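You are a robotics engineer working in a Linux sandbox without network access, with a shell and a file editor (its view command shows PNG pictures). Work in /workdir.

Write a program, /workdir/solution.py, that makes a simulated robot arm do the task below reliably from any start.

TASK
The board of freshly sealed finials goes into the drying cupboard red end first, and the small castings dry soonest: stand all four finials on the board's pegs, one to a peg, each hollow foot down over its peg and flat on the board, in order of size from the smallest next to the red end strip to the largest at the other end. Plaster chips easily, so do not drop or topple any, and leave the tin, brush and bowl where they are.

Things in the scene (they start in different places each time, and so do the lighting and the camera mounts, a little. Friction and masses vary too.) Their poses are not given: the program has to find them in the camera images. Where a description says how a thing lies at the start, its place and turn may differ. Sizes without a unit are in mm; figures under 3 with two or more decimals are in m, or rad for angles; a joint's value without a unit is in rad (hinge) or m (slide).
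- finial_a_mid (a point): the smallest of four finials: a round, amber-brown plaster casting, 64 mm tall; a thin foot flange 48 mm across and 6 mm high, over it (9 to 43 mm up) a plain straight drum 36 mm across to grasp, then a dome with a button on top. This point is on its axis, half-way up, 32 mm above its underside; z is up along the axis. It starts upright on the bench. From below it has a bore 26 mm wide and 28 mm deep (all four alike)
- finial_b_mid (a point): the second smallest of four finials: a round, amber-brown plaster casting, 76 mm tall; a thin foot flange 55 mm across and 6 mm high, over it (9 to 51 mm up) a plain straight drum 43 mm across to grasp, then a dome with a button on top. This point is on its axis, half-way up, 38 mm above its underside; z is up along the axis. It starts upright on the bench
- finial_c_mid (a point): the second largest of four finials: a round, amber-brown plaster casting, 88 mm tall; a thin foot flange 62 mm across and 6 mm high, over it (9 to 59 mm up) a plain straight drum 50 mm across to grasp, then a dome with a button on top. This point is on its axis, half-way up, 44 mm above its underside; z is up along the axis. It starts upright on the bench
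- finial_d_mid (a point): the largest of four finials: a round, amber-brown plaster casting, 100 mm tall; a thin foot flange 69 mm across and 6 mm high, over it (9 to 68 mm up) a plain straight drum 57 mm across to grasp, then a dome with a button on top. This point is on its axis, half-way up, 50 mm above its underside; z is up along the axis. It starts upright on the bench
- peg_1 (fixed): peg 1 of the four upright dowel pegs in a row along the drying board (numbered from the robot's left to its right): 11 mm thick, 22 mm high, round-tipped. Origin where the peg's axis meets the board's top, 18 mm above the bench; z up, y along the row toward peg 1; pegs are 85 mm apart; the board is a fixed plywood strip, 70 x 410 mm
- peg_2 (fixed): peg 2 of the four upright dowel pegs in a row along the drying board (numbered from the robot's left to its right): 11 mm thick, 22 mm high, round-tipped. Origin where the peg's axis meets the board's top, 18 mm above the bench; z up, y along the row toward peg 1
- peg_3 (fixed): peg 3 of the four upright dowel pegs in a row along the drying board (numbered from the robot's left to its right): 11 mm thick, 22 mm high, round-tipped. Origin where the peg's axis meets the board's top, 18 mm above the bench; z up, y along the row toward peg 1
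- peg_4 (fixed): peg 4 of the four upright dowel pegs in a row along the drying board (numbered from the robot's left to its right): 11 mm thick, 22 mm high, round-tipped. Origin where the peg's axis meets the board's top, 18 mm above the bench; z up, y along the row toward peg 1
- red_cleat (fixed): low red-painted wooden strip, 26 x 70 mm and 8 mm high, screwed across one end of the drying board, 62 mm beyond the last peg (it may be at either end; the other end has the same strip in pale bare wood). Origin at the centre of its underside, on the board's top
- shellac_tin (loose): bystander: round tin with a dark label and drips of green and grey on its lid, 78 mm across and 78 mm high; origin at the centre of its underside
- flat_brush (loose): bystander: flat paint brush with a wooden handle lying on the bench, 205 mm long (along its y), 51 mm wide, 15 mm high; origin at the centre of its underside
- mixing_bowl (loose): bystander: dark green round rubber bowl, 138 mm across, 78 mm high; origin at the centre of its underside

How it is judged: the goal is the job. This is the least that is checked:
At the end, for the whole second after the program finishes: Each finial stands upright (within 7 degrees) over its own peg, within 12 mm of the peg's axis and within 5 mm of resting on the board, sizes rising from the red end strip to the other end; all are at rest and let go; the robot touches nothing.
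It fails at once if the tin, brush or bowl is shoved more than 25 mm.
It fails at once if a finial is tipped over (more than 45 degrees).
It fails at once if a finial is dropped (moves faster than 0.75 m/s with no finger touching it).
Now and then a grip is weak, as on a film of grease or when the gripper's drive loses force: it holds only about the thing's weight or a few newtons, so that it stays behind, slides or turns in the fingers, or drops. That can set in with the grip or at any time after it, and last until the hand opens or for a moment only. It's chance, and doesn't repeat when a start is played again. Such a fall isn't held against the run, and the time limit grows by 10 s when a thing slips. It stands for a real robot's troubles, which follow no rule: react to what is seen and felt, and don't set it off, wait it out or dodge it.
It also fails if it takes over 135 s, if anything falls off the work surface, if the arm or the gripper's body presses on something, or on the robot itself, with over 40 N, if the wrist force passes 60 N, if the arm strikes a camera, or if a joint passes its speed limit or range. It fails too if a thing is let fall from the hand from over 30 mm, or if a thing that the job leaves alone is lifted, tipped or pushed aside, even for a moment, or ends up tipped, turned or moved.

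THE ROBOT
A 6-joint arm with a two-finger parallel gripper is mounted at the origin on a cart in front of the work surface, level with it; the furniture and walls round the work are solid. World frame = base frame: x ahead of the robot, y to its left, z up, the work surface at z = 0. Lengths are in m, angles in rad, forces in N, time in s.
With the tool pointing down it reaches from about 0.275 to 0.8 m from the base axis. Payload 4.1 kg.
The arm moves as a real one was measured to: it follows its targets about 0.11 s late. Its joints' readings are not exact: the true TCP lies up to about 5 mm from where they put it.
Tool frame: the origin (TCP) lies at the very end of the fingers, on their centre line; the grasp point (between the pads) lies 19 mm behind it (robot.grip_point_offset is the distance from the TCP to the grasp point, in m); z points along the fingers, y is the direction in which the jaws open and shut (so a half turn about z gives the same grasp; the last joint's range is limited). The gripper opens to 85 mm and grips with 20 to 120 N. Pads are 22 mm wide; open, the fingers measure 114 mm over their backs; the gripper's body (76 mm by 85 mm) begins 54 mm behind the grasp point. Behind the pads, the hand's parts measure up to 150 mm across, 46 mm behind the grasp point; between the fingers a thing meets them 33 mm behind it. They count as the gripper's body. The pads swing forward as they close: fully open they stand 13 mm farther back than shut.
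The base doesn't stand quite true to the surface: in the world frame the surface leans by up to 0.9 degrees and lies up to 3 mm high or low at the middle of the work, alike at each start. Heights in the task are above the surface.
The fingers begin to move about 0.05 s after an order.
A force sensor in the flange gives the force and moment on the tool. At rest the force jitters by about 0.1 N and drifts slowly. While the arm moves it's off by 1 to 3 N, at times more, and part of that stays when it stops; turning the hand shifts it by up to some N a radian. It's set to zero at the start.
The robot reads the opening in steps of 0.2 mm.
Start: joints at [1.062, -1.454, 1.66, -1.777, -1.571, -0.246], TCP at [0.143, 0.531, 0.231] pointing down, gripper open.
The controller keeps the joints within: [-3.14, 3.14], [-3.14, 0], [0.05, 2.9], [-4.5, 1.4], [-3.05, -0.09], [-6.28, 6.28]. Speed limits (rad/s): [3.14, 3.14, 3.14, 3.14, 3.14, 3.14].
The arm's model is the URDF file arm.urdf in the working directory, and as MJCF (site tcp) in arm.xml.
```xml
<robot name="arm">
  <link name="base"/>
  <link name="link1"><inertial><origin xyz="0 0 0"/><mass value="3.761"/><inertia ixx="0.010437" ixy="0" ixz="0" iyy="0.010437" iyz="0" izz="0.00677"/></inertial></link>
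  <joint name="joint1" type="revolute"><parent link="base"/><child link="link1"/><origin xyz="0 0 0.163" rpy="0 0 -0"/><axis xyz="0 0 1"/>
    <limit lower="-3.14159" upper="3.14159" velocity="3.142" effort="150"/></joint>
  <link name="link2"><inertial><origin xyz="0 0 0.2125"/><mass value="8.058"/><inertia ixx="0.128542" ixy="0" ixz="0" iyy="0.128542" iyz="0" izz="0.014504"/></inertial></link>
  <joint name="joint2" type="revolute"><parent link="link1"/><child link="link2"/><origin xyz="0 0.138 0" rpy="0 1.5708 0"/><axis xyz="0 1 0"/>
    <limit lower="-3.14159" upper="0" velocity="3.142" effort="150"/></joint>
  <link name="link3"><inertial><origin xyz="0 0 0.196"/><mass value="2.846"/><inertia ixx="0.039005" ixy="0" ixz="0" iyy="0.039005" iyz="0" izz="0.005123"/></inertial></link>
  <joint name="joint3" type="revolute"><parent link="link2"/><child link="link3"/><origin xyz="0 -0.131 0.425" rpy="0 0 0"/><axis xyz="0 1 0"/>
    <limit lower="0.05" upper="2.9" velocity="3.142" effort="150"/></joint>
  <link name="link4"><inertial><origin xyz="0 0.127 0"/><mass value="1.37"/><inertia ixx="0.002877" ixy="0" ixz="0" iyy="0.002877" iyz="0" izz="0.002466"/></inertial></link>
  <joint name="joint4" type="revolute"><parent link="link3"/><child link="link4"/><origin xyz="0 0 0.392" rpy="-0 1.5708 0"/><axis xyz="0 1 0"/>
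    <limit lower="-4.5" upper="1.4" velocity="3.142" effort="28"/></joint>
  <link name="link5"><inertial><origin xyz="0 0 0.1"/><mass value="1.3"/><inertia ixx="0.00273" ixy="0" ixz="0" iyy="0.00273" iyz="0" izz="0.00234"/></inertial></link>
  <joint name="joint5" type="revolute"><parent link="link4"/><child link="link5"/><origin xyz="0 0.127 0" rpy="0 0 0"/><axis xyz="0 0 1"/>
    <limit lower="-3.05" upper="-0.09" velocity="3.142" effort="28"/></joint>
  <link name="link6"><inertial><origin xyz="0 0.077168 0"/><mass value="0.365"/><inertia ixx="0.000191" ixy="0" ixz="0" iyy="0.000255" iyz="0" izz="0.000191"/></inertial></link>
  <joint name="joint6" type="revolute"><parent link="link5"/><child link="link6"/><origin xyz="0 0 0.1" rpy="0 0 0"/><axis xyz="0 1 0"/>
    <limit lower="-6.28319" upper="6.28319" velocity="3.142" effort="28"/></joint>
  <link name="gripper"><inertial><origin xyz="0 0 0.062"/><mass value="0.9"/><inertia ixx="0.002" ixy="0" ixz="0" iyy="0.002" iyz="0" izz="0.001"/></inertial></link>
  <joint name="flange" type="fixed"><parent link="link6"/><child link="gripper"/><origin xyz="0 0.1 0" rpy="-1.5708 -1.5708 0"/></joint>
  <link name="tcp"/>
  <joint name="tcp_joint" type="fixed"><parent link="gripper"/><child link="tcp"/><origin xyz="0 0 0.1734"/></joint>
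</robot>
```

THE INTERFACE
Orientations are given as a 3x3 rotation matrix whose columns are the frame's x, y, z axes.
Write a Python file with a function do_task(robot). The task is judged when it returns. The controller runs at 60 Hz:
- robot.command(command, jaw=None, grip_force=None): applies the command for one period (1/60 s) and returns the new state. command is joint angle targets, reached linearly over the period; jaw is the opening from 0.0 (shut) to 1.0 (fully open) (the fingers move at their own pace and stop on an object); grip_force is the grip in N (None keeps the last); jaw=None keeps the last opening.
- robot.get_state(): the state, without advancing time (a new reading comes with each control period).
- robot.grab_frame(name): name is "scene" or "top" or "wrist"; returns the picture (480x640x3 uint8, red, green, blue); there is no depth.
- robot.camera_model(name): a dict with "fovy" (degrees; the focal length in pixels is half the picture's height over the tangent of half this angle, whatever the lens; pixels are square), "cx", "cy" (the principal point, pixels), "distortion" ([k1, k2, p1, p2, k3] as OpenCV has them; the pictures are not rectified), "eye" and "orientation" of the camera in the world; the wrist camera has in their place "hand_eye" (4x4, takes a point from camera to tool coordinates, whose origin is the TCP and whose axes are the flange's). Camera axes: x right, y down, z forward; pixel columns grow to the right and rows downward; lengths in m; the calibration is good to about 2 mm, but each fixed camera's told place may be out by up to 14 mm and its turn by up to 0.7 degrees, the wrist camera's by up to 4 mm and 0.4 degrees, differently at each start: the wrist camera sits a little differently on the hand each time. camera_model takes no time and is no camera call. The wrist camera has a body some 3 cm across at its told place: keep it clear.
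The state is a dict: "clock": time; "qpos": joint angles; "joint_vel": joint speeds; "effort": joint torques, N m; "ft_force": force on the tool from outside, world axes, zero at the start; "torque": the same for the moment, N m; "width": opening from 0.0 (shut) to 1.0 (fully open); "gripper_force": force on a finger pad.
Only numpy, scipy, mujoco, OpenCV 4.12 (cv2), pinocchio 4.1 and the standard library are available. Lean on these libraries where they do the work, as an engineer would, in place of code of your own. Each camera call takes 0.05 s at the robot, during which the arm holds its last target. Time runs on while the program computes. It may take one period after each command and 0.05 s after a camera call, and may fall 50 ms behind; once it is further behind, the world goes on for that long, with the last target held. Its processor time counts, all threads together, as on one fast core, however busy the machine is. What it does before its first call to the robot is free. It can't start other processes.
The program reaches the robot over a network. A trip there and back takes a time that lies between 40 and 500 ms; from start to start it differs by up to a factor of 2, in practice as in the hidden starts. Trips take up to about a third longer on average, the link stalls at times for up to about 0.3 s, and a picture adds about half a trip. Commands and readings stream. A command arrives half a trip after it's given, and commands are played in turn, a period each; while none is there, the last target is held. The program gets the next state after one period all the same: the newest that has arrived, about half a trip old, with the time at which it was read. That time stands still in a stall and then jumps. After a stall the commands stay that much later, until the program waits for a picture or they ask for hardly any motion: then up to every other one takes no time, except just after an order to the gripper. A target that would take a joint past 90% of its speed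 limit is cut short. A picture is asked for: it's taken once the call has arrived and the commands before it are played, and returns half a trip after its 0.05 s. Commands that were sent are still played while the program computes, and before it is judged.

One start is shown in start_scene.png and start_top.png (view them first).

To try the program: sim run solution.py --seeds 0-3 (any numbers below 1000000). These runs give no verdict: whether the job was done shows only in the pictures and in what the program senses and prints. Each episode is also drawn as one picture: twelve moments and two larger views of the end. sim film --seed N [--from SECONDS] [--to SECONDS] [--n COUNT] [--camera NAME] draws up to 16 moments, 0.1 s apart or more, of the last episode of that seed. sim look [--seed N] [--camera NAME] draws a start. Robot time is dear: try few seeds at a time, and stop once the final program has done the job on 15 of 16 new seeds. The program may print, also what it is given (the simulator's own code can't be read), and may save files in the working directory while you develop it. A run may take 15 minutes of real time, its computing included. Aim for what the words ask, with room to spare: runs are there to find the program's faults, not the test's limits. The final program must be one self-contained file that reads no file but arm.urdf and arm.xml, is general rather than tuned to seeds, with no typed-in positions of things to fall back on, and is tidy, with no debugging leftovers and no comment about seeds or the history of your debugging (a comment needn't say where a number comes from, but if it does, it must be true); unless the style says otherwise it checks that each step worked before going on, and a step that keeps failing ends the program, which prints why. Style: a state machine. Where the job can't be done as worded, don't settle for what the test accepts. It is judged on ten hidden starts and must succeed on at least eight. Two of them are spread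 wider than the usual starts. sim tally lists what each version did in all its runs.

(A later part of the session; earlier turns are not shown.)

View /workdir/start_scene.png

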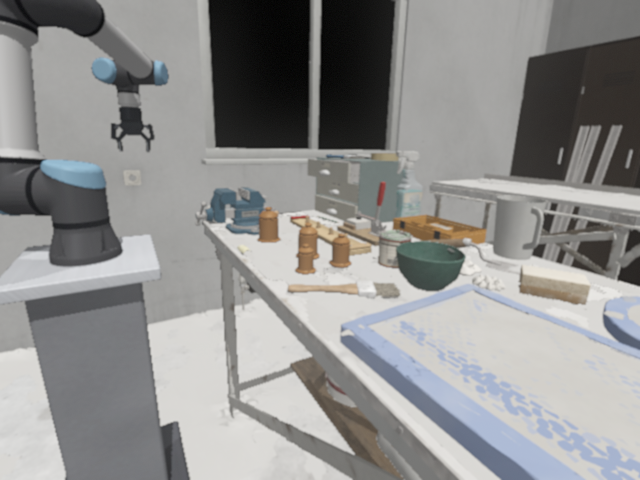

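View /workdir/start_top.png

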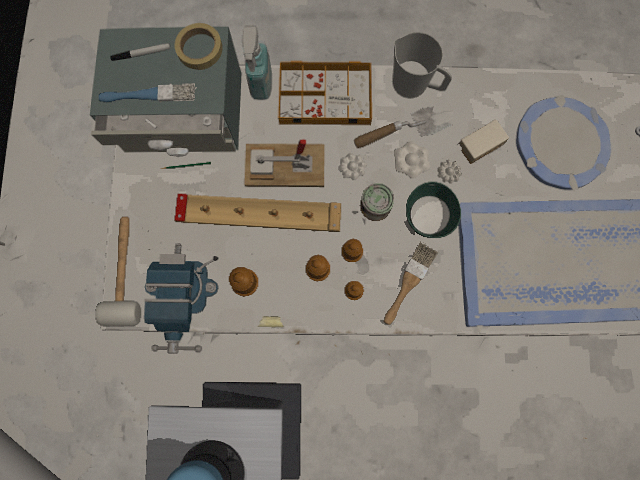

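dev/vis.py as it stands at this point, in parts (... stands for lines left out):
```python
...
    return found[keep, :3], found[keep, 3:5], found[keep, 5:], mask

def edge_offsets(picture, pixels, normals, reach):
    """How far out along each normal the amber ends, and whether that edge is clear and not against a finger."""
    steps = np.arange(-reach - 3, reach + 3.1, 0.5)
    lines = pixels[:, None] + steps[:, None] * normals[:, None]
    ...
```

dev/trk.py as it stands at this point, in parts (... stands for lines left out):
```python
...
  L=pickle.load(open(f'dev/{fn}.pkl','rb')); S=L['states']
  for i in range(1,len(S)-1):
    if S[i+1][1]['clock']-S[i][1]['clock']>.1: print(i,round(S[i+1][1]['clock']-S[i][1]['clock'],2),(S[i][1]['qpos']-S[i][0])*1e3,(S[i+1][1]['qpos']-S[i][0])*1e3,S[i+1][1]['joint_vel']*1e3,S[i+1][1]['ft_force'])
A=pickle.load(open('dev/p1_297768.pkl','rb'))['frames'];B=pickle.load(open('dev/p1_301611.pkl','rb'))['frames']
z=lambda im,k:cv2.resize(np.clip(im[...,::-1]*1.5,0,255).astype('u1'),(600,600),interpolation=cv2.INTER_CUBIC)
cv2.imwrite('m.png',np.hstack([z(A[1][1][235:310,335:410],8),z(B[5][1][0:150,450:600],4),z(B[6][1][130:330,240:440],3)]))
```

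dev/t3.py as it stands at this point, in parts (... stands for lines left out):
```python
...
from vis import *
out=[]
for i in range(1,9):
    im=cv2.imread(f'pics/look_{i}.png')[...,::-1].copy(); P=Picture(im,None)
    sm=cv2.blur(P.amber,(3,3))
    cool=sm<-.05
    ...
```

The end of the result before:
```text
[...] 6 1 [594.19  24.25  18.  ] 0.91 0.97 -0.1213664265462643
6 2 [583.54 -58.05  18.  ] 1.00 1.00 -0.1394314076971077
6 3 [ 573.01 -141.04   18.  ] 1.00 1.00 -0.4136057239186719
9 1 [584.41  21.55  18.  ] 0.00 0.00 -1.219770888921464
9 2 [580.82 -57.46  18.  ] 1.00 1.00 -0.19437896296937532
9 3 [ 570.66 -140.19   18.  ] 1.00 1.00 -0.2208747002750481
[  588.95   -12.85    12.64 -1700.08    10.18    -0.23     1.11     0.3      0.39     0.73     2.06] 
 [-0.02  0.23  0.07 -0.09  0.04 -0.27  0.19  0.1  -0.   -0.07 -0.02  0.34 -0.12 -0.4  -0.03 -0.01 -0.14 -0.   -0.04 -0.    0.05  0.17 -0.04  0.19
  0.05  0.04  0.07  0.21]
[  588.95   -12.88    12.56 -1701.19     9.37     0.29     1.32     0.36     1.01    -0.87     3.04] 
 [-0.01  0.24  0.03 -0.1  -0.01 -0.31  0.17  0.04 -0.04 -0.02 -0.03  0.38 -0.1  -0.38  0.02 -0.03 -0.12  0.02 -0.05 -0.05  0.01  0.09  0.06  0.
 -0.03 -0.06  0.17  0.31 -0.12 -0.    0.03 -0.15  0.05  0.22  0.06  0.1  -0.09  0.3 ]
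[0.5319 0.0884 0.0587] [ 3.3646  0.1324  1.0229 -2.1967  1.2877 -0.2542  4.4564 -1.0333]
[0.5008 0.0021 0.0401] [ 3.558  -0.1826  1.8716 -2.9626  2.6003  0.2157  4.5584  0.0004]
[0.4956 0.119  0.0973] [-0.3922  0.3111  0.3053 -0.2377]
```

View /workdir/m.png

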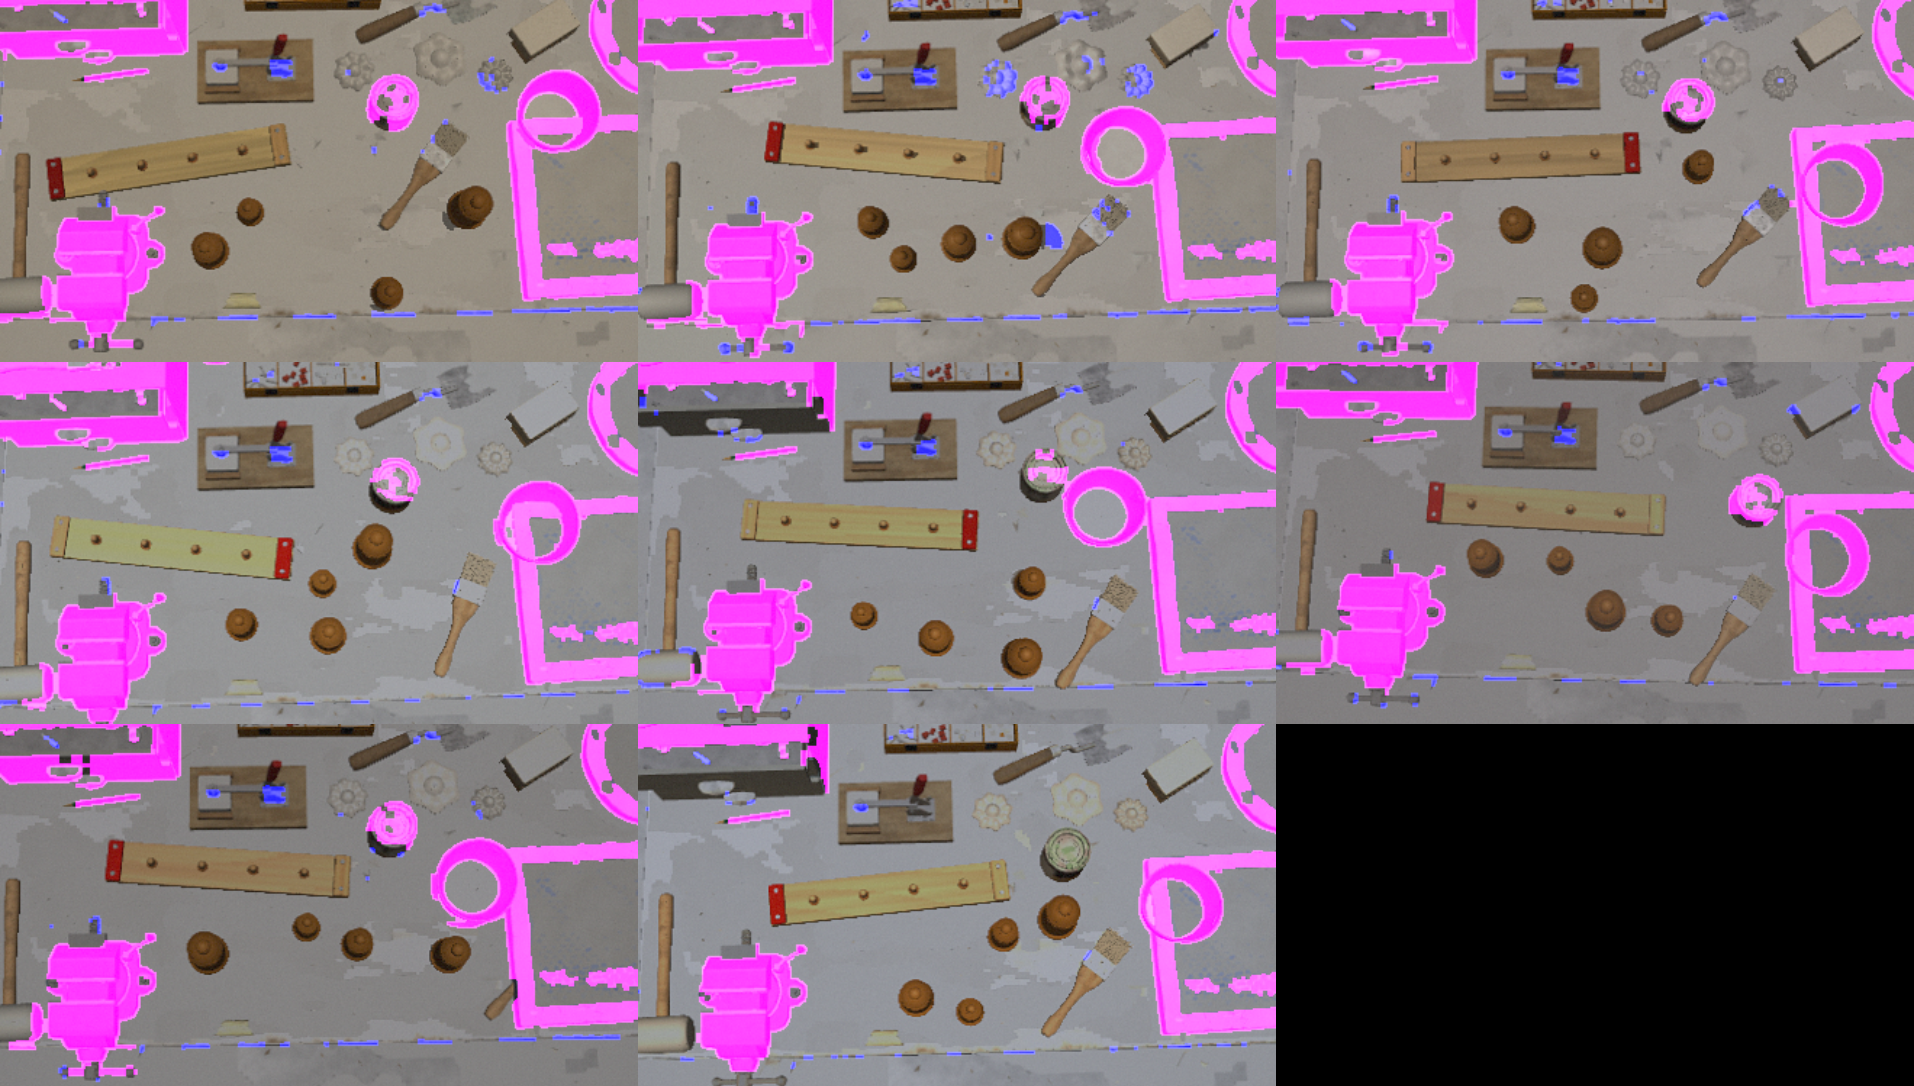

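```bash
cd /workdir; cat > solution.py <<'E'
"""Stand four finials on the drying board's pegs, the smallest next to the red end strip.

The top camera gives a rough map of the bench. The wrist camera, calibrated on the pegs, measures the pegs,
each finial on the bench, the finial in the hand, and the finial on its peg. Job is the state machine.
"""
from collections import Counter, namedtuple
from enum import Enum, auto

import cv2
import mujoco
import numpy as np
from scipy.optimize import least_squares, linear_sum_assignment
from scipy.spatial.transform import Rotation

cv2.setNumThreads(1)

RATE = 60
UP = np.array([0.0, 0.0, 1.0])
REACH = (0.29, 0.78)
JOINT_LOW = np.array([-3.14, -3.14, 0.05, -4.5, -3.05, -6.28])
JOINT_HIGH = np.array([3.14, 0.0, 2.9, 1.4, -0.09, 6.28])
JOINT_SPEED = 2.4
FULL_OPENING = 0.085
JAW_PLAY = 0.020          # opening beyond the drum's width, going on to and off a finial
GRIP_FORCE = 40.0
TOUCH_FORCE = 2.5
BUMP_FORCE = 12.0

BOARD_TOP, BOARD_WIDTH, BOARD_LENGTH = 0.018, 0.070, 0.410
PEG_PITCH, PEG_HEIGHT, STRIP_TO_PEG = 0.085, 0.022, 0.062
PEG_PARTS = [[(0.0, 0.009)], [(0.0, 0.0055), (0.0165, 0.0055), (0.0195, 0.0046), (0.0215, 0.0023)]]

SURVEY_HEIGHT = 0.20      # of the TCP, to see the whole row of pegs
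TRAVEL_HEIGHT = 0.155     # of the TCP, hand empty
LOW_CARRY = 0.060         # of a finial's underside, going round tall things
HIGH_CARRY = 0.140        # the same, going over them
TALL_CLUTTER = 0.10       # height allowed for the tin, bowl and vice
LOW_CLUTTER = 0.018       # height allowed for the brush
AMPLE = 0.018             # clearance beyond which more is of no value
MAX_TRIES = 4

Fit = namedtuple("Fit", "base axis support share")
Board = namedtuple("Board", "centre heading slope")


class Failure(Exception):
    """The job can't go on."""


def unit(v):
    return v / np.linalg.norm(v, axis=-1, keepdims=True)


def level(heading):
    return np.array([np.cos(heading), np.sin(heading), 0.0])


def lean(axis):
    return np.arccos(np.clip(axis[2], -1, 1))


def transform(rotation, origin):
    pose = np.eye(4)
    pose[:3, :3], pose[:3, 3] = rotation, origin
    return pose


def tool_rotation(yaw, tilt):
    """Fingers down with the camera on the side `yaw`, then swung about the jaw axis toward that side."""
    c, s = np.cos(yaw), np.sin(yaw)
    ct, st = np.cos(tilt), np.sin(tilt)
    return np.array([[c * ct, s, c * st], [s * ct, -c, s * st], [st, 0.0, -ct]])


def peg_positions(board):
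    """The pegs' feet, the one next to the red strip first."""
    return board.centre + np.outer((np.arange(4) - 1.5) * PEG_PITCH, level(board.heading) + board.slope * UP)


class Finial:
    """One casting: its shape, as convex parts made of (height, radius) rings, and where it was last seen."""

    DOME = [(0.08, 1.0), (0.25, 0.94), (0.45, 0.76), (0.62, 0.45)]
    BUTTON = [(0.7, 0.28), (0.84, 0.37), (0.95, 0.27), (1.0, 0.1)]

    def __init__(self, rank, name, height, foot, drum, drum_top):
        self.rank, self.name, self.height, self.drum_top = rank, name, height, drum_top
        self.foot, self.radius = foot / 2, drum / 2
        self.grip_height = 0.006 + 0.56 * height
        self.opening = drum + JAW_PLAY
        dome, button = ([(drum_top + (height - drum_top) * h, self.radius * r) for h, r in rings]
                        for rings in (self.DOME, self.BUTTON))
        self.parts = [[(0.0, self.foot), (0.004, self.foot), (0.009, self.radius)],
                      [(0.009, self.radius), (drum_top, self.radius)] + dome, button]
        self.base, self.axis = None, UP
        self.rough = True
        self.placed = False

    def posts(self, base):
        """The finial as upright cylinders (x, y, radius, top)."""
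        shoulder = 0.6 * self.drum_top + 0.4 * self.height
        return [(*(base + h * self.axis)[:2], r, base[2] + h * self.axis[2] + r * np.sin(lean(self.axis)))
                for h, r in ((0.006, self.foot), (shoulder, self.radius), (self.height, 0.5 * self.radius))]


# ---------------------------------------------------------------- vision

class Camera:
    """A pinhole camera with lens distortion, at a pose in the world."""

    def __init__(self, model, pose):
        self.rotation, self.eye = pose[:3, :3], pose[:3, 3]
        self.focal = 240 / np.tan(np.radians(model["fovy"]) / 2)
        self.matrix = np.array([[self.focal, 0, model["cx"]], [0, self.focal, model["cy"]], [0, 0, 1]])
        self.distortion = np.asarray(model["distortion"], float)

    def project(self, points):
        local = (np.reshape(points, (-1, 3)) - self.eye) @ self.rotation
        return cv2.projectPoints(local, np.zeros(3), np.zeros(3), self.matrix, self.distortion)[0].reshape(-1, 2)

    def on_plane(self, pixels, z):
        flat = cv2.undistortPoints(np.asarray(pixels, float).reshape(-1, 1, 2), self.matrix, self.distortion)
        rays = np.c_[flat.reshape(-1, 2), np.ones(len(flat))] @ self.rotation.T
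        return self.eye + rays * ((z - self.eye[2]) / rays[:, 2:])

    def pixel_size(self, point):
        return np.linalg.norm(point - self.eye) / self.focal


class Picture:
    """A frame, white-balanced on the grey bench, as log colour ratios, which shadows hardly change."""

    RED = 0.85    # `amber` above this is red paint

    def __init__(self, frame, camera):
        self.camera = camera
        few = frame[::6, ::6].reshape(-1, 3).astype(np.float32)
        grey = (few.max(1) > 60) & (few.min(1) > 0.62 * few.max(1))
        white = np.median(few[grey] if grey.any() else few, axis=0)
        channels = cv2.split(cv2.GaussianBlur(frame.astype(np.float32), (3, 3), 0.6))
        channels = [channel / float(w) for channel, w in zip(channels, white)]
        red, green, blue = (cv2.log(channel + 0.02) for channel in channels)
        self.green, self.light = channels[1], np.maximum(channels[0], channels[1])
        lit = self.light > 0.1
        self.amber, self.wood = (red - green) * lit, (red - blue) * lit


def sample(image, pixels):
    return cv2.remap(image, np.asarray(pixels, np.float32), None, cv2.INTER_LINEAR)


def disc(size):
    return cv2.getStructuringElement(cv2.MORPH_ELLIPSE, (size, size))


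def outline(camera, parts, base, axis, spacing=4.0):
    """Points on a round body's silhouette (in the world, in the picture, outward normals) and its mask."""
    across = unit(np.cross(axis, [0.6, 0.64, 0.48]))
    turn = np.linspace(0, 2 * np.pi, 48, endpoint=False)[:, None]
    ring = np.cos(turn) * across + np.sin(turn) * np.cross(axis, across)
    mask, found = np.zeros((480, 640), np.uint8), []
    for part in parts:
        points = np.vstack([base + h * axis + r * ring for h, r in part])
        pixels = np.clip(camera.project(points), -2000, 2000)
        hull = cv2.convexHull(pixels.astype(np.float32), returnPoints=False).ravel()
        cv2.fillConvexPoly(mask, np.round(pixels[hull] * 16).astype(np.int32), 1, shift=4)
        corners = np.c_[points, pixels][np.r_[hull, hull[0]]]
        sides = np.diff(corners, axis=0)
        length = np.linalg.norm(sides[:, 3:], axis=1)
        start = np.r_[0, np.cumsum(length)]
        along = np.arange(0, start[-1] - 1e-6, spacing)
        k = np.searchsorted(start, along, side="right") - 1
        found.append(np.c_[corners[k] + sides[k] * ((along - start[k]) / length[k])[:, None],
                           unit(sides[k, 3:])[:, ::-1] * [1, -1]])
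    found = np.vstack(found)
    x, y = np.round(found[:, 3:5] + 1.6 * found[:, 5:]).astype(int).T
    keep = (x > 2) & (x < 637) & (y > 2) & (y < 477)
    keep[keep] = mask[y[keep], x[keep]] == 0
    return found[keep, :3], found[keep, 3:5], found[keep, 5:], mask


def edge_offsets(picture, pixels, normals, reach):
    """How far out along each normal the amber ends, and whether that edge is clear and not against a finger."""
    steps = np.arange(-reach - 3, reach + 3.1, 0.5)
    lines = pixels[:, None] + steps[:, None] * normals[:, None]
    amber, light = sample(picture.amber, lines), sample(picture.light, lines)
    inner, outer = amber[:, 3:-9], amber[:, 9:-3]
    fall = (inner - outer) * (light[:, 12:] > 0.3) * (np.maximum(inner, outer) < Picture.RED)
    best = np.argmax(fall * (1 - 0.4 * (steps[6:-6] / reach) ** 2), axis=1)
    rows = np.arange(len(best))
    rise = np.diff(sample(picture.green, lines), axis=1)[rows[:, None], best[:, None] + np.arange(3, 11)]
    rise = np.maximum(rise, 1e-3) ** 2
    return steps[6 + best] + rise @ np.arange(-1.25, 2.3, 0.5) / rise.sum(axis=1), fall[rows, best] > 0.06


def fit_body(picture, parts, base, axis, freedom, reaches):
    """Pull a round body's silhouette onto the amber edges, searching `reaches` pixels in turn.

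    `freedom` is the expected error in x, y, z and tilt. The result's support is the part of the silhouette
    that lies on an edge, and its share is the part of the edges found that lie on the silhouette.
    """
    camera, spread, moved = picture.camera, np.r_[freedom, freedom[3], freedom[3]], np.zeros(6)
    spacing = np.clip(parts[0][0][1] / camera.pixel_size(base) / 14, 1.5, 4)
    for reach in reaches:
        points, pixels, normals, _ = outline(camera, parts, base, axis, spacing)
        if len(points) < 12:
            return Fit(base, axis, 0.0, 0.0)
        offsets, clear = edge_offsets(picture, pixels, normals, reach)
        motions = [*np.eye(3), *(np.cross(e, points - base) for e in np.eye(3))]
        jacobian = spread * np.stack([((camera.project(points + 1e-5 * m) - pixels) * normals).sum(1) / 1e-5
                                      for m in motions], axis=1)
        step = np.zeros(6)
        for scale in reach * np.array([1.0, 0.6, 0.4, 0.3, 0.3]):
            weight = 0.2 * clear / (1 + ((offsets - jacobian @ step) / scale) ** 2) ** 2
            step = np.linalg.solve(jacobian.T * weight @ jacobian + np.eye(6), jacobian.T * weight @ offsets - moved)
        moved += step
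        base, axis = base + (step * spread)[:3], Rotation.from_rotvec((step * spread)[3:]).apply(axis)
    good = clear & (abs(offsets - jacobian @ step) < 1.3)
    return Fit(base, axis, good.mean(), good.sum() / max(clear.sum(), 1))


def best_shift(picture, parts, bases, axis, reach):
    """The level shift, up to `reach`, that lays the bodies' joint silhouette best over amber."""
    camera, centre = picture.camera, np.mean(bases, axis=0)
    mask = np.max([outline(camera, parts, base, axis)[3] for base in bases], axis=0)
    if not mask.any():
        return np.zeros(3)
    grown = cv2.dilate(mask, np.ones((11, 11), np.uint8))
    x, y, w, h = cv2.boundingRect(grown)
    inside, rim = (m[y:y + h, x:x + w].astype(np.float32) for m in (mask, grown - mask))
    span = int(reach / camera.pixel_size(centre))
    amber = np.pad(picture.amber * (picture.amber < Picture.RED), span)[y:y + h + 2 * span, x:x + w + 2 * span]
    match = cv2.matchTemplate(amber, inside / inside.sum() - rim / max(rim.sum(), 1), cv2.TM_CCORR)
    shift = np.subtract(cv2.minMaxLoc(match)[3], span)
    return camera.on_plane(camera.project(centre) + shift, centre[2])[0] - centre


def fit_standing(picture, finial, base, reach):
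    base = base + best_shift(picture, finial.parts, [base], UP, reach)
    return fit_body(picture, finial.parts, base, UP, (0.02, 0.02, 0.02, 1e-4), (10, 6, 3, 3))


def fit_fallen(picture, finial, middle, reach):
    """The best pose for a finial that lies or leans about the point `middle`."""
    fits = []
    for tilt in (0.45, 1.67):
        for heading in np.arange(8) * np.pi / 4:
            axis = np.sin(tilt) * level(heading) + np.cos(tilt) * UP
            base = np.r_[(middle - axis * finial.height / 2)[:2], finial.foot * np.sin(tilt)]
            base = base + best_shift(picture, finial.parts, [base], axis, reach)
            fits.append(fit_body(picture, finial.parts, base, axis, (0.02, 0.02, 0.01, 0.3), (16, 10, 5)))
    best = max(fits, key=lambda fit: fit.support)
    return fit_body(picture, finial.parts, best.base, best.axis, (0.02, 0.02, 0.01, 0.2), (8, 5, 3, 3))


def within_reach(points):
    distance = np.hypot(points[..., 0], points[..., 1])
    return (distance > REACH[0]) & (distance < REACH[1])


def board_patch(board, along, across):
    """A grid of points on the board's top, at given distances from its centre."""
    return (board.centre + np.asarray(along)[:, None, None] * level(board.heading)
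            + np.asarray(across)[:, None] * level(board.heading + np.pi / 2)).reshape(-1, 3)


def find_board(picture):
    """The board from above: a red patch from which a strip of wood of the board's size leads away."""
    camera = picture.camera
    red = cv2.morphologyEx((picture.amber > 0.75).astype(np.uint8), cv2.MORPH_CLOSE, disc(5))
    _, _, stats, centres = cv2.connectedComponentsWithStats(red)
    wooden = cv2.blur((picture.wood > 0.15).astype(np.float32), (3, 3))
    best, best_fill = None, 0.8
    for area, pixel in zip(stats[1:, cv2.CC_STAT_AREA], centres[1:]):
        strip = camera.on_plane(pixel, BOARD_TOP + 0.008)[0] - 0.008 * UP
        if not 0.5 < area * camera.pixel_size(strip) ** 2 / (0.026 * BOARD_WIDTH) < 1.8:
            continue
        for heading in np.radians(np.arange(-180, 180, 1.0)):
            board = Board(strip + (STRIP_TO_PEG + 1.5 * PEG_PITCH) * level(heading), heading, 0.0)
            patch = board_patch(board, np.linspace(-0.16, 0.19, 12), np.linspace(-0.033, 0.033, 7))
            fill = sample(wooden, camera.project(patch)[None]).mean()
            if fill > best_fill:
                best, best_fill = board, fill
    return best


def find_amber_spots(picture, count):
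    """The strongest finial-sized amber spots within reach, as points half-way up a finial."""
    camera = picture.camera
    amber = np.clip(picture.amber, 0, None) * (cv2.dilate(picture.amber, disc(5)) < 0.75)
    size = int(0.036 / camera.pixel_size(np.r_[camera.eye[:2], 0.0])) | 1
    solid = cv2.erode(cv2.blur(amber, (3, 3)), disc(size))
    score = cv2.GaussianBlur(solid, (0, 0), size / 4)
    rows, columns = np.nonzero((score == cv2.dilate(score, disc(size))) & (score > 0.02))
    if len(rows) == 0:
        return []
    spots, strength = camera.on_plane(np.c_[columns, rows], 0.04), solid[rows, columns]
    found = []
    for k in np.argsort(-strength):
        if within_reach(spots[k]) and all(np.linalg.norm(spots[k] - spot) > 0.04 for spot in found):
            found.append(spots[k])
    return found[:count]


def find_clutter(picture, board, finials):
    """Cylinders (x, y, radius, top) over the other things: tall where green or blue is near, else low."""
    camera = picture.camera
    known = np.max([outline(camera, f.parts, f.base, f.axis)[3] for f in finials], axis=0)
    corners = board_patch(board, np.array([-0.5, 0.5]) * BOARD_LENGTH, np.array([-0.5, 0.5]) * BOARD_WIDTH)
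    cv2.fillConvexPoly(known, np.round(camera.project(corners)[[0, 1, 3, 2]]).astype(np.int32), 1)
    unknown = cv2.dilate(known, disc(7)) == 0
    cool = cv2.blur(picture.amber, (3, 3)) < -0.04
    near_cool = cv2.dilate((cv2.blur(cool.astype(np.float32), (7, 7)) > 0.2).astype(np.uint8), disc(37)) > 0
    rough = (cv2.morphologyEx(picture.light, cv2.MORPH_GRADIENT, disc(3)) > 0.16) | (picture.light < 0.6)
    things = cv2.morphologyEx(((cool | rough | (picture.wood > 0.15)) & unknown).astype(np.uint8),
                              cv2.MORPH_CLOSE, disc(5))
    things = cv2.morphologyEx(things, cv2.MORPH_OPEN, disc(5)) > 0
    posts = [np.zeros((0, 4))]
    for mask, top in ((things & near_cool, TALL_CLUTTER), (things & ~near_cool, LOW_CLUTTER)):
        rows, columns = np.nonzero(mask[::4, ::4])
        if len(rows):
            points = camera.on_plane(4 * np.c_[columns, rows], 0.6 * top)
            posts.append(np.c_[points[:, :2], np.tile([0.005, top], (len(points), 1))])
    posts = np.vstack(posts)
    return posts[np.hypot(posts[:, 0], posts[:, 1]) < REACH[1] + 0.1]


def calibrate(model, board, sightings):
    """The board's pose and the wrist camera's mount that agree best with (tool pose, peg, pixel) sightings."""
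    def unpack(x):
        nudge = transform(Rotation.from_rotvec(x[8:]).as_matrix(), x[5:8])
        return Board(x[:3], x[3], x[4]), model["hand_eye"] @ nudge

    def residuals(x):
        guess, mount = unpack(x)
        pegs = peg_positions(guess)
        misses = [Camera(model, tool @ mount).project(pegs[k])[0] - pixel for tool, k, pixel in sightings]
        return np.r_[np.ravel(misses) / 0.4, x[4] / 0.02, x[5:8] / 0.003, x[8:] / 0.004]

    result = least_squares(residuals, np.r_[board.centre, board.heading, np.zeros(7)], x_scale=0.01, max_nfev=20)
    return (*unpack(result.x), 0.4 * abs(result.fun[:-7]).max())


# ---------------------------------------------------------------- planning

def hand_clearance(posts, grip_point, opening, yaws):
    """For each yaw, the least gap between the upright hand and the posts."""
    posts = posts[np.linalg.norm(posts[:, :2] - grip_point[:2], axis=1) < 0.15]
    dx, dy = (posts[:, :2] - grip_point[:2]).T
    c, s = np.cos(yaws)[:, None], np.sin(yaws)[:, None]
    along, across = abs(c * dx + s * dy), abs(s * dx - c * dy)
    least = np.full(len(yaws), 0.1)
    for rise, half_thickness, beyond_pads in ((-0.019, 0.011, 0.015), (0.010, 0.014, 0.024),
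                                              (0.030, 0.020, 0.033), (0.054, 0.038, 0.033)):
        beside = np.hypot(np.maximum(along - half_thickness, 0),
                          np.maximum(across - opening / 2 - beyond_pads, 0)) - posts[:, 2]
        above = grip_point[2] + rise - posts[:, 3]
        gaps = np.where(above > 0, np.hypot(np.maximum(beside, 0), above), beside)
        least = np.minimum(least, gaps.min(axis=1, initial=0.1))
    return least


def best_yaw(posts, grip_point, opening, near):
    """The yaw with ample clearance, or else the most, that is nearest `near`; and its clearance."""
    yaws = np.radians(np.arange(-175, 180, 5.0))
    gaps = np.minimum(hand_clearance(posts, grip_point, opening, yaws), AMPLE)
    best = np.argmax(gaps - 0.001 * abs(yaws - near))
    return yaws[best], gaps[best]


class GapMap:
    """The level distance from any point within reach to the nearest post."""

    CELL, HALF = 0.004, 0.9

    def __init__(self, posts):
        size = int(2 * self.HALF / self.CELL)
        free = np.ones((size, size), np.uint8)
        for x, y, radius, _ in posts:
            cv2.circle(free, (round((y + self.HALF) / self.CELL), round((x + self.HALF) / self.CELL)),
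                       round(radius / self.CELL), 0, -1)
        self.gaps = cv2.distanceTransform(free, cv2.DIST_L2, 5) * self.CELL

    def at(self, points):
        cells = np.clip(np.round((points + self.HALF) / self.CELL).astype(int), 0, len(self.gaps) - 1)
        return self.gaps[cells[..., 0], cells[..., 1]]

    def along(self, starts, ends):
        return self.at(starts + np.linspace(0, 1, 30)[:, None, None] * (ends - starts)).min(axis=0)


def low_route(posts, finial, start, goal, gates, spots):
    """The shortest way round the tall posts, by one of `spots` and one of `gates`; None if there is none."""
    gaps = GapMap(posts[posts[:, 3] > LOW_CARRY - 0.015])
    need = max(finial.foot + 0.012, min(finial.foot + 0.024, gaps.at(start) - 0.004, gaps.at(goal) - 0.004))
    vias = np.vstack([start, spots])
    vias = vias[gaps.along(start, vias) >= need]
    routes = []
    for gate in (goal, *gates):
        usable = vias[gaps.along(vias, gate) >= need]
        if len(usable) and gaps.along(gate, goal[None])[0] >= need:
            lengths = np.linalg.norm(usable - start, axis=1) + np.linalg.norm(usable - gate, axis=1)
            routes.append((lengths.min() + np.linalg.norm(gate - goal), [usable[lengths.argmin()], gate, goal]))
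    return min(routes, key=lambda route: route[0])[1] if routes else None


# ---------------------------------------------------------------- the arm

class Arm:
    """Smooth moves of the TCP through poses (x, y, z, yaw, tilt), the gripper, and the cameras."""

    def __init__(self, robot, model):
        self.robot, self.model, self.data = robot, model, mujoco.MjData(model)
        self.state = robot.get_state()
        self.joints = np.array(self.state["qpos"], float)
        tool = self.tool()
        self.pose = np.r_[tool[:3, 3], np.arctan2(tool[1, 0], tool[0, 0]), 0.0]
        self.wrist_model = robot.camera_model("wrist")
        self.mount = np.array(self.wrist_model["hand_eye"])
        self.jaw = 1.0
        self.delay = 0.5

    @property
    def width(self):
        return self.state["width"] * FULL_OPENING

    def tool(self, joints=None):
        """The tool's pose at given joint angles, or at the last ones read."""
        self.data.qpos[:] = self.state["qpos"] if joints is None else joints
        mujoco.mj_kinematics(self.model, self.data)
        return transform(self.data.site_xmat[0].reshape(3, 3), self.data.site_xpos[0])

    def solve(self, pose, joints):
        """Inverse kinematics by Newton's method from nearby joint angles; None if there is no solution."""
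        rotation, jacobian = tool_rotation(*pose[3:]), np.zeros((6, 6))
        for _ in range(12):
            tool = self.tool(joints)
            error = np.r_[pose[:3] - tool[:3, 3], cv2.Rodrigues(rotation @ tool[:3, :3].T)[0].ravel()]
            if abs(error).max() < 3e-5:
                return joints if np.all((joints > JOINT_LOW + 0.03) & (joints < JOINT_HIGH - 0.03)) else None
            mujoco.mj_comPos(self.model, self.data)
            mujoco.mj_jacSite(self.model, self.data, jacobian[:3], jacobian[3:], 0)
            joints = joints + np.linalg.solve(jacobian.T @ jacobian + 1e-6 * np.eye(6), jacobian.T @ error)
        return None

    def can_follow(self, poses):
        joints, last = self.joints, self.pose
        for pose in poses:
            for between in np.linspace(last, pose, 12)[1:]:
                joints = self.solve(between, joints)
                if joints is None:
                    return False
            last = pose
        return True

    def tick(self):
        self.state = self.robot.command(self.joints, jaw=self.jaw, grip_force=GRIP_FORCE)

    def step_to(self, pose):
        joints = self.solve(pose, self.joints)
        if joints is None:
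            raise Failure(f"the arm can't reach {np.round(pose, 3)}")
        periods = int(abs(joints - self.joints).max() * RATE / JOINT_SPEED) + 1
        for self.joints in np.linspace(self.joints, joints, periods + 1)[1:]:
            self.tick()
        self.pose = np.array(pose)

    def move(self, poses, speed, stop=None, blend=0.3):
        """Follow the poses with rounded corners. False if `stop()` came true first."""
        corners = np.vstack([self.pose, poses])
        legs = np.diff(corners, axis=0)
        times = np.max([np.linalg.norm(legs[:, :3], axis=1) / speed, abs(legs[:, 3]) / 1.9, abs(legs[:, 4]) / 1.0], 0)
        knots = np.r_[0, np.cumsum(times + 1e-6)] * RATE
        window = np.hanning(int(blend * RATE) + 3)[1:-1]
        ticks = np.arange(2 - len(window), knots[-1] + len(window))
        path = np.stack([np.convolve(np.interp(ticks, knots, column), window / window.sum(), "valid")
                         for column in corners.T], axis=1)
        for pose in path:
            if stop and stop():
                return False
            self.step_to(pose)
        return True

    def wait(self, seconds, until=None):
        """Hold still for up to `seconds`. True if `until()` came true."""
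        for _ in range(round(seconds * RATE)):
            if until and until():
                return True
            self.tick()
        return False

    def arrived(self):
        return abs(self.state["qpos"] - self.joints).max() < 5e-4

    def settle(self, stop=None):
        """Wait until the readings show the last target reached. False if `stop()` came true first."""
        self.wait(2.5, lambda: self.arrived() or (stop and stop()))
        return not (stop and stop())

    def force_guard(self, limit):
        """A test of whether the force on the tool has risen by `limit` from now."""
        resting = self.state["ft_force"][2]
        return lambda: self.state["ft_force"][2] - resting > limit

    def open(self, opening):
        self.jaw = min(opening / FULL_OPENING, 1.0)

    def close(self):
        """Shut the fingers and wait until they have stopped on something or met."""
        self.jaw, opening, readings = 0.0, self.width, []

        def stopped():
            readings.append((self.state["clock"], self.width))
            earlier = [width for clock, width in readings if clock < readings[-1][0] - 0.12]
            return self.width < opening - 0.003 and bool(earlier) and abs(earlier[-1] - self.width) < 0.0003

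        self.wait(3.0, stopped)

    def look(self):
        """A wrist picture taken at rest."""
        for _ in range(MAX_TRIES):
            self.wait(0.2)
            asked = self.state["clock"]
            frame = self.robot.grab_frame("wrist")
            self.state = self.robot.get_state()
            self.delay += 0.4 * (self.state["clock"] - asked - self.delay)
            if abs(self.state["joint_vel"]).max() < 0.01:
                break
        return Picture(frame, Camera(self.wrist_model, self.tool() @ self.mount))

    def look_from_above(self):
        model = self.robot.camera_model("top")
        frame = self.robot.grab_frame("top")
        self.state = self.robot.get_state()
        return Picture(frame, Camera(model, transform(model["orientation"], model["eye"])))


# ---------------------------------------------------------------- the state machine

class State(Enum):
    SURVEY = auto()
    MEASURE_BOARD = auto()
    CHOOSE = auto()
    LOCATE = auto()
    GRASP = auto()
    LIFT = auto()
    CARRY = auto()
    ALIGN = auto()
    SEAT = auto()
    RELEASE = auto()
    INSPECT = auto()
    FINAL_CHECK = auto()
    SLIPPED = auto()
    SET_DOWN = auto()
    SEARCH = auto()
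    GRASP_FALLEN = auto()
    DONE = auto()


class Job:
    """Each state is the method of its name, and returns the next state."""

    def __init__(self, robot, model):
        self.arm = Arm(robot, model)
        self.home = self.arm.pose.copy()
        self.grip_offset = robot.grip_point_offset
        self.finials = [Finial(0, "smallest", 0.064, 0.048, 0.036, 0.043),
                        Finial(1, "second smallest", 0.076, 0.055, 0.043, 0.051),
                        Finial(2, "second largest", 0.088, 0.062, 0.050, 0.059),
                        Finial(3, "largest", 0.100, 0.069, 0.057, 0.068)]
        self.board = self.pegs = self.clutter = self.spots = None
        self.links = []             # (place by the top camera, place by the wrist camera)
        self.finial = None          # the one being worked on
        self.held = None            # its base and axis in the tool frame
        self.grip_width = None
        self.setbacks = Counter()

    def run(self):
        state = State.SURVEY
        while state is not State.DONE:
            state = getattr(self, state.name.lower())()

    def say(self, text):
        subject = f"{self.finial.name} finial: " if self.finial else ""
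        print(f"[{self.arm.state['clock']:5.1f} s] {subject}{text}")

    def setback(self, reason, state):
        """Go on to `state` after a failed step, unless it keeps failing."""
        self.say(reason)
        self.setbacks[self.finial, reason] += 1
        if self.setbacks[self.finial, reason] >= MAX_TRIES:
            raise Failure(f"{reason}, {MAX_TRIES} times")
        return state

    # ---- the map

    def corrected(self, points):
        """Places by the top camera, shifted as the nearby things that the wrist camera has measured were."""
        rough, true = np.moveaxis(np.array(self.links), 1, 0)
        points = np.array(points, float)
        weight = 1 / (((points[..., None, :2] - rough) ** 2).sum(-1) + 0.03 ** 2) ** 2
        points[..., :2] += weight @ (true - rough) / weight.sum(-1, keepdims=True)
        return points

    def place_of(self, finial):
        return self.corrected(finial.base) if finial.rough else finial.base

    def posts(self, without):
        """Everything on the bench but one finial, as upright cylinders (x, y, radius, top)."""
        strip = board_patch(self.board, np.linspace(-0.19, 0.19, 20), [-0.02, 0.02])
        return np.vstack([self.corrected(self.clutter),
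                          [(x, y, 0.016, z + (0.008 if k < 2 or k >= len(strip) - 2 else 0))
                           for k, (x, y, z) in enumerate(strip)],
                          *(f.posts(self.place_of(f)) for f in self.finials if f is not without)])

    def yaw_at(self, finial, base, near):
        return best_yaw(self.posts(finial), base + finial.grip_height * UP, finial.opening, near)

    def route(self, finial, start):
        goal, aside = self.pegs[finial.rank, :2], 0.08 * level(self.board.heading + np.pi / 2)[:2]
        return low_route(self.posts(finial), finial, start[:2], goal, [goal + aside, goal - aside], self.spots)

    def free_spot(self, near, room):
        """The nearest place on the bench with `room` round it, or else the roomiest."""
        spots = np.vstack([near[:2], self.spots]) if near[0] >= self.spots[:, 0].min() else self.spots
        gaps = np.minimum(GapMap(self.posts(self.finial)).at(spots), room)
        return spots[np.argmax(gaps - 0.03 * np.linalg.norm(spots - near[:2], axis=1))]

    def bench_height(self):
        return self.board.centre[2] - BOARD_TOP

    # ---- the hand

    def travel(self, point, yaw, height=TRAVEL_HEIGHT):
        """Take the empty hand up and over to a point."""
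        x, y, z, old_yaw, _ = self.arm.pose
        self.arm.move([(x, y, max(z, TRAVEL_HEIGHT), old_yaw, 0), (*point[:2], height, yaw, 0)], 0.45, blend=0.4)

    def pose_for(self, base, yaw):
        """The hand's pose that puts the held finial upright on a point."""
        offset, axis = self.held
        tilt = np.arctan2(axis[0], -axis[2])
        return np.r_[base - tool_rotation(yaw, tilt) @ offset, yaw, tilt]

    def held_pose(self):
        tool = self.arm.tool()
        return tool[:3, :3] @ self.held[0] + tool[:3, 3], tool[:3, :3] @ self.held[1]

    def take_hold(self, base, axis):
        tool = self.arm.tool()
        self.held = tool[:3, :3].T @ (base - tool[:3, 3]), tool[:3, :3].T @ axis

    def grip_changed(self):
        return abs(self.arm.width - self.grip_width) > 0.002

    def measure_held(self):
        """Measure the finial in the hand with the wrist camera. False if it isn't seen there."""
        picture, parts = self.arm.look(), self.finial.parts
        base, axis = self.held_pose()
        grip_point = self.arm.tool() @ [0, 0, -self.grip_offset, 1]
        jaw_axis = self.arm.tool()[:3, 1]

        def fit_from(slide, turn):
            swing = Rotation.from_rotvec(turn * jaw_axis)
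            start = grip_point[:3] + swing.apply(base - grip_point[:3]) - slide * UP
            return fit_body(picture, parts, start, swing.apply(axis), (0.005, 0.005, 0.01, 0.1), (16, 10, 5, 3, 3))

        fit = fit_from(0.0, 0.0)
        if fit.share < 0.8 or fit.support < 0.4:
            fit = max([fit, *(fit_from(slide, turn) for slide in (0.0, 0.015, 0.03, 0.05) for turn in (-0.3, 0, 0.3))],
                      key=lambda other: other.support)
        if fit.share < 0.65 or fit.support < 0.3:
            return False
        self.take_hold(fit.base, fit.axis)
        return True

    def well_held(self):
        """Whether the finial is still between the pads by its drum, and about in line with the hand."""
        if self.grip_changed() or not self.measure_held() or self.grip_changed():
            return False
        offset, axis = self.held
        slide = offset[2] + self.grip_offset - self.finial.grip_height
        return slide < 0.010 and lean(-axis) < np.radians(8)

    def lower(self, base, yaw):
        """Lower the finial until it is felt to stand at `base`. Returns how far above that point it stopped."""
        arm, target = self.arm, self.pose_for(base, yaw)
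        above = np.r_[UP, 0, 0]
        arm.settle()
        touched = arm.force_guard(TOUCH_FORCE)

        def stop():
            return touched() or self.grip_changed()

        creep = np.clip(0.0015 / (arm.delay + 0.1), 0.0015, 0.005)
        near = target + 0.0025 * above
        if arm.move([near], 0.04, stop) and arm.settle(stop):
            if arm.move([target - 0.005 * above], creep, stop, blend=0.05):
                arm.settle(stop)
        height = arm.tool()[2, 3]
        if height > arm.pose[2]:
            arm.move([np.r_[arm.pose[:2], height, arm.pose[3:]]], 0.05, blend=0.05)
        return height - target[2]

    def let_go(self):
        """Open the hand and draw it back along the fingers."""
        arm, finial = self.arm, self.finial
        arm.open(finial.opening)
        if not arm.wait(3.0, lambda: arm.width > finial.opening - 0.006):
            raise Failure("the gripper doesn't open")
        if abs(arm.pose[4]) > 0.1:
            back = arm.pose - np.r_[0.06 * tool_rotation(*arm.pose[3:])[:, 2], 0, 0]
            arm.move([back, np.r_[back[:2], TRAVEL_HEIGHT, back[3:]]], 0.2)
        self.held = None

    def close_on(self, pose, start):
        """Bring the open hand from `start` to `pose` and close it. True if it then holds the finial's drum."""
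        arm, finial = self.arm, self.finial
        arm.move([start], 0.25)
        bumped = arm.force_guard(BUMP_FORCE)
        if not (arm.move([pose], 0.12, bumped) and arm.settle(bumped)):
            arm.move([start], 0.12)
            return False
        arm.close()
        self.grip_width = arm.width
        if abs(arm.width - 2 * finial.radius) > 0.0035:
            self.let_go()
            return False
        self.take_hold(finial.base, finial.axis)
        return True

    # ---- states

    def survey(self):
        """Map the board, the finials and the clutter with the top camera."""
        picture = self.arm.look_from_above()
        self.board, spots = find_board(picture), find_amber_spots(picture, 4)
        if self.board is None or len(spots) < 4:
            return self.setback("the top camera doesn't show the board and four finials", State.SURVEY)
        fits = [[fit_body(picture, f.parts, base + best_shift(picture, f.parts, [base], UP, 0.015), UP,
                          (0.01, 0.01, 0.15, 1e-4), (4, 2, 2))
                 for base in picture.camera.on_plane(picture.camera.project(spots), f.height / 2) - f.height / 2 * UP]
                for f in self.finials]
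        # A finial taken for the wrong size seems to float above the bench or to be sunk in it.
        _, order = linear_sum_assignment([[fit.base[2] ** 2 + 0.01 * (1 - fit.support) for fit in row] for row in fits])
        for finial, row, k in zip(self.finials, fits, order):
            finial.base = picture.camera.on_plane(picture.camera.project(row[k].base), 0.0)[0]
        self.clutter = find_clutter(picture, self.board, self.finials)
        return State.MEASURE_BOARD

    def measure_board(self):
        """See the pegs at three turns of the wrist, which gives both their places and the camera's mount."""
        arm, rough, sightings = self.arm, self.board, []
        pegs = peg_positions(rough)
        first = rough.heading % np.pi
        for view, yaw in enumerate((first, first - np.pi / 2, first - np.pi)):
            self.travel(pegs.mean(axis=0), yaw, SURVEY_HEIGHT)
            picture = arm.look()
            pegs = pegs + best_shift(picture, PEG_PARTS, pegs, UP, 0.015 if view else 0.04)
            for k, peg in enumerate(pegs):
                peg = peg + best_shift(picture, PEG_PARTS, [peg], UP, 0.012)
                fit = fit_body(picture, PEG_PARTS, peg, UP, (0.01, 0.01, 1e-5, 1e-4), (5, 3, 2))
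                if fit.support > 0.7:
                    sightings.append((arm.tool(), k, picture.camera.project(fit.base)[0]))
        if len(sightings) < 8 or len({k for _, k, _ in sightings}) < 4:
            return self.setback("too few pegs seen", State.MEASURE_BOARD)
        board, mount, miss = calibrate(arm.wrist_model, rough, sightings)
        if miss > 2.5:
            return self.setback("the views of the pegs disagree", State.MEASURE_BOARD)
        self.board, self.pegs, arm.mount = board, peg_positions(board), mount
        self.links = list(zip(peg_positions(rough)[:, :2], self.pegs[:, :2]))
        # The bench is known to reach at least as far as the things that stand on it.
        standing = np.vstack([self.pegs, *(self.place_of(f) for f in self.finials)])[:, :2]
        low, high = standing.min(axis=0), standing.max(axis=0)
        grid = np.mgrid[low[0]:high[0]:0.02, low[1] - 0.06:high[1]:0.02].reshape(2, -1).T
        self.spots = grid[within_reach(grid)]
        return State.CHOOSE

    def choose(self):
        """Take next the finial with most room to be grasped, carried and placed."""
        def merit(finial):
            base = self.place_of(finial)
            room = min(self.yaw_at(finial, point, 0.0)[1] for point in (base, self.pegs[finial.rank]))
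            blocked = self.route(finial, base) is None
            return room - 0.006 * blocked - 0.002 * np.linalg.norm(base[:2] - self.pegs[finial.rank, :2])

        self.finial = max((f for f in self.finials if not f.placed), key=merit, default=None)
        return State.LOCATE if self.finial else State.FINAL_CHECK

    def locate(self):
        """Measure the finial from straight above."""
        arm, finial = self.arm, self.finial
        guess = self.place_of(finial)
        middle = guess + finial.axis * finial.height / 2
        arm.open(finial.opening)
        self.travel(middle, self.yaw_at(finial, guess, arm.pose[3])[0])
        picture = arm.look()
        fit = fit_standing(picture, finial, np.r_[middle[:2], self.bench_height()], 0.03)
        if fit.support < 0.7 or not -0.015 < fit.base[2] - self.bench_height() < BOARD_TOP + 0.015:
            fit = fit_fallen(picture, finial, middle, 0.03)
        if fit.support < 0.6:
            return self.setback("not seen where expected", State.SEARCH)
        if finial.rough and lean(fit.axis) < 0.1:
            self.links.append((finial.base[:2], fit.base[:2]))
        finial.base, finial.axis, finial.rough = fit.base, fit.axis, False
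        if np.linalg.norm((fit.base + fit.axis * finial.height / 2 - middle)[:2]) > 0.025:
            return self.setback("it is off to one side", State.LOCATE)
        return State.GRASP if lean(fit.axis) < np.radians(10) else State.GRASP_FALLEN

    def grasp(self):
        finial = self.finial
        yaw, room = self.yaw_at(finial, finial.base, self.arm.pose[3])
        if room < 0:
            self.say("little room for the fingers")
        tcp = finial.base + finial.grip_height * finial.axis - self.grip_offset * UP
        if abs(yaw - self.arm.pose[3]) > 0.2:
            self.travel(tcp, yaw)
        start = np.r_[tcp[:2], max(finial.base[2] + finial.height + 0.02, 0.125), yaw, 0]
        if not self.close_on(np.r_[tcp, yaw, 0], start):
            return self.setback("the grasp missed", State.LOCATE)
        return State.LIFT

    def lift(self):
        arm = self.arm
        rise = max(self.bench_height() + LOW_CARRY - self.finial.base[2], 0.03)
        if not (arm.move([arm.pose + np.r_[rise * UP, 0, 0]], 0.12, self.grip_changed) and self.well_held()):
            return self.setback("it slipped as it was lifted", State.SLIPPED)
        return State.CARRY

    def carry(self):
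        """Take it over its peg: low and round the other things where there is a way, else over them."""
        arm, finial, peg = self.arm, self.finial, self.pegs[self.finial.rank]
        start, first_yaw = self.held_pose()[0], arm.pose[3]
        yaw = self.yaw_at(finial, peg, first_yaw)[0]
        low, high = (peg[2] - BOARD_TOP + height for height in (LOW_CARRY, HIGH_CARRY))
        route = self.route(finial, start)
        if route is None:
            stops = [((*start[:2], high), first_yaw), ((*peg[:2], high), yaw), ((*peg[:2], high), yaw)]
            speed = 0.2
        else:
            gone = np.cumsum(np.linalg.norm(np.diff([start[:2], *route], axis=0), axis=1)) + 1e-6
            stops = [((*point, low), first_yaw + (yaw - first_yaw) * part) for point, part in zip(route, gone / gone[-1])]
            speed = 0.25
        carried = arm.move([self.pose_for(np.array(base), turn) for base, turn in stops], speed, self.grip_changed)
        if carried and route is None:
            carried = arm.move([self.pose_for(np.r_[peg[:2], low], yaw)], 0.15, self.grip_changed)
        return State.ALIGN if carried else self.setback("it slipped on the way", State.SLIPPED)

    def align(self):
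        """Measure it in the hand once more, and bring its bore in line just over the peg."""
        if not self.well_held():
            return self.setback("it slipped on the way", State.SLIPPED)
        over = self.pegs[self.finial.rank] + (PEG_HEIGHT + 0.006) * UP
        self.arm.move([self.pose_for(over, self.arm.pose[3])], 0.08, self.grip_changed, blend=0.2)
        return State.SEAT

    def seat(self):
        arm, peg = self.arm, self.pegs[self.finial.rank]
        short = self.lower(peg, arm.pose[3])
        if self.grip_changed():
            return self.setback("it slipped over the peg", State.SLIPPED)
        if short > 0.006:
            arm.move([self.pose_for(peg + (LOW_CARRY - BOARD_TOP) * UP, arm.pose[3])], 0.08, self.grip_changed)
            return self.setback("it stopped short of the board", State.ALIGN)
        return State.RELEASE

    def release(self):
        self.finial.base, self.finial.axis = self.pegs[self.finial.rank], UP
        self.let_go()
        return State.INSPECT

    def on_its_peg(self, picture, finial):
        peg = self.pegs[finial.rank]
        fit = fit_standing(picture, finial, peg, 0.01)
        return fit.support > 0.55 and np.linalg.norm((fit.base - peg)[:2]) < 0.009 and abs(fit.base[2] - peg[2]) < 0.008

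    def inspect(self):
        arm = self.arm
        self.travel(arm.pose, arm.pose[3], TRAVEL_HEIGHT + 0.01)
        if not self.on_its_peg(arm.look(), self.finial):
            return self.setback("it isn't seated on its peg", State.LOCATE)
        self.finial.placed = True
        self.say("seated")
        return State.CHOOSE

    def final_check(self):
        """See the whole row once more."""
        arm, across = self.arm, self.board.heading % np.pi - np.pi / 2
        arm.open(FULL_OPENING)
        self.travel(self.board.centre - 0.05 * level(across), across, SURVEY_HEIGHT + 0.03)
        picture = arm.look()
        for finial in self.finials:
            if not self.on_its_peg(picture, finial):
                self.finial, finial.placed = finial, False
                self.travel(finial.base, arm.pose[3], TRAVEL_HEIGHT + 0.01)
                return self.setback("it needs a closer look", State.INSPECT)
        self.say("all four finials stand on their pegs, the smallest at the red end")
        return State.DONE

    def slipped(self):
        """Find out whether it is still in the hand: if so it is set down, if not it is looked for below."""
        arm, finial = self.arm, self.finial
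        finial.base, finial.axis = np.r_[self.held_pose()[0][:2], self.bench_height()], UP
        arm.settle()
        if self.measure_held() and arm.width > 0.004:
            self.grip_width = arm.width
            return State.SET_DOWN
        self.let_go()
        return State.LOCATE

    def set_down(self):
        """Stand it on the bench, or on its peg if it is over that, to be grasped afresh."""
        arm, finial, peg = self.arm, self.finial, self.pegs[self.finial.rank]
        base, yaw = self.held_pose()[0], arm.pose[3]
        over_peg = np.linalg.norm((base - peg)[:2]) < 0.02 and abs(self.pose_for(peg, yaw)[4]) < 0.3
        if over_peg:
            spot = peg
        elif base[2] < self.bench_height() + 0.02:
            spot = np.r_[base[:2], self.bench_height()]
        else:
            spot = np.r_[self.free_spot(base, finial.foot + 0.02), self.bench_height()]
        height = base[2]
        if np.linalg.norm((spot - base)[:2]) > 0.02:
            height = max(height, self.bench_height() + LOW_CARRY)
        stops = [self.pose_for(np.r_[point[:2], height], yaw) for point in (base, spot)]
        if base[2] > spot[2] + 0.004:
            if arm.move(stops, 0.12, self.grip_changed):
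                self.lower(spot, yaw)
            if self.grip_changed():
                return self.setback("it slipped as it was set down", State.SLIPPED)
        finial.base, finial.axis = spot, UP
        self.let_go()
        return State.INSPECT if over_peg else State.LOCATE

    def search(self):
        """Stand aside and look for it with the top camera."""
        self.travel(self.home, self.home[3], self.home[2])
        self.arm.wait(0.2)
        spots = [self.corrected(spot) for spot in find_amber_spots(self.arm.look_from_above(), 4)]
        others = [self.place_of(f) + f.axis * f.height / 2 for f in self.finials if f is not self.finial]
        spots = [spot for spot in spots if all(np.linalg.norm((spot - other)[:2]) > 0.03 for other in others)]
        if not spots:
            return self.setback("the top camera doesn't show it within reach", State.SEARCH)
        self.finial.base, self.finial.axis, self.finial.rough = np.r_[spots[0][:2], self.bench_height()], UP, False
        return State.LOCATE

    def grasp_fallen(self):
        raise Failure("it has fallen over")


def do_task(robot):
    job = Job(robot, mujoco.MjModel.from_xml_path("arm.xml"))
    try:
        job.run()
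    except Failure as failure:
        job.say(f"stopping, because {failure}")
E
cat > dev/t4.py <<'E'
import sys,time; sys.path.insert(0,'.')
import pickle
from solution import *
np.set_printoptions(precision=3,suppress=True,linewidth=150)
L=pickle.load(open(f'dev/p1_297768.pkl','rb'))
class R:
    grip_point_offset=.0187
    def get_state(s): return L['frames'][0][2]
    def camera_model(s,n): return L['models'][n]
    def grab_frame(s,n): return im
out=[]
for i in range(0,9):
    im=cv2.imread(f'pics/look_{i}.png' if i else 'start_top.png')[...,::-1].copy()
    j=Job(R(),mujoco.MjModel.from_xml_path('arm.xml')); t=time.time(); print(j.survey(),time.time()-t,j.board)
    cam=j.arm.look_from_above().camera; o=cv2.resize(im[...,::-1],None,fx=2,fy=2)
    P=lambda p:tuple(np.round(cam.project(p)[0]*2+.5).astype(int).tolist())
    for x,y,r,h in j.clutter: cv2.circle(o,P([x,y,.6*h]),2,(0,0,255) if h>.05 else (255,0,0),-1)
    for f in j.finials: cv2.putText(o,str(f.rank),P(f.base),0,.7,(0,255,255),2)
    for p in peg_positions(j.board): cv2.circle(o,P(p),3,(255,0,0),-1)
    out.append(o[260:700,260:1020])
cv2.imwrite('m.png',np.vstack([np.hstack(out[i:i+3]) for i in range(0,9,3)]))
E
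python3 dev/t4.py
```

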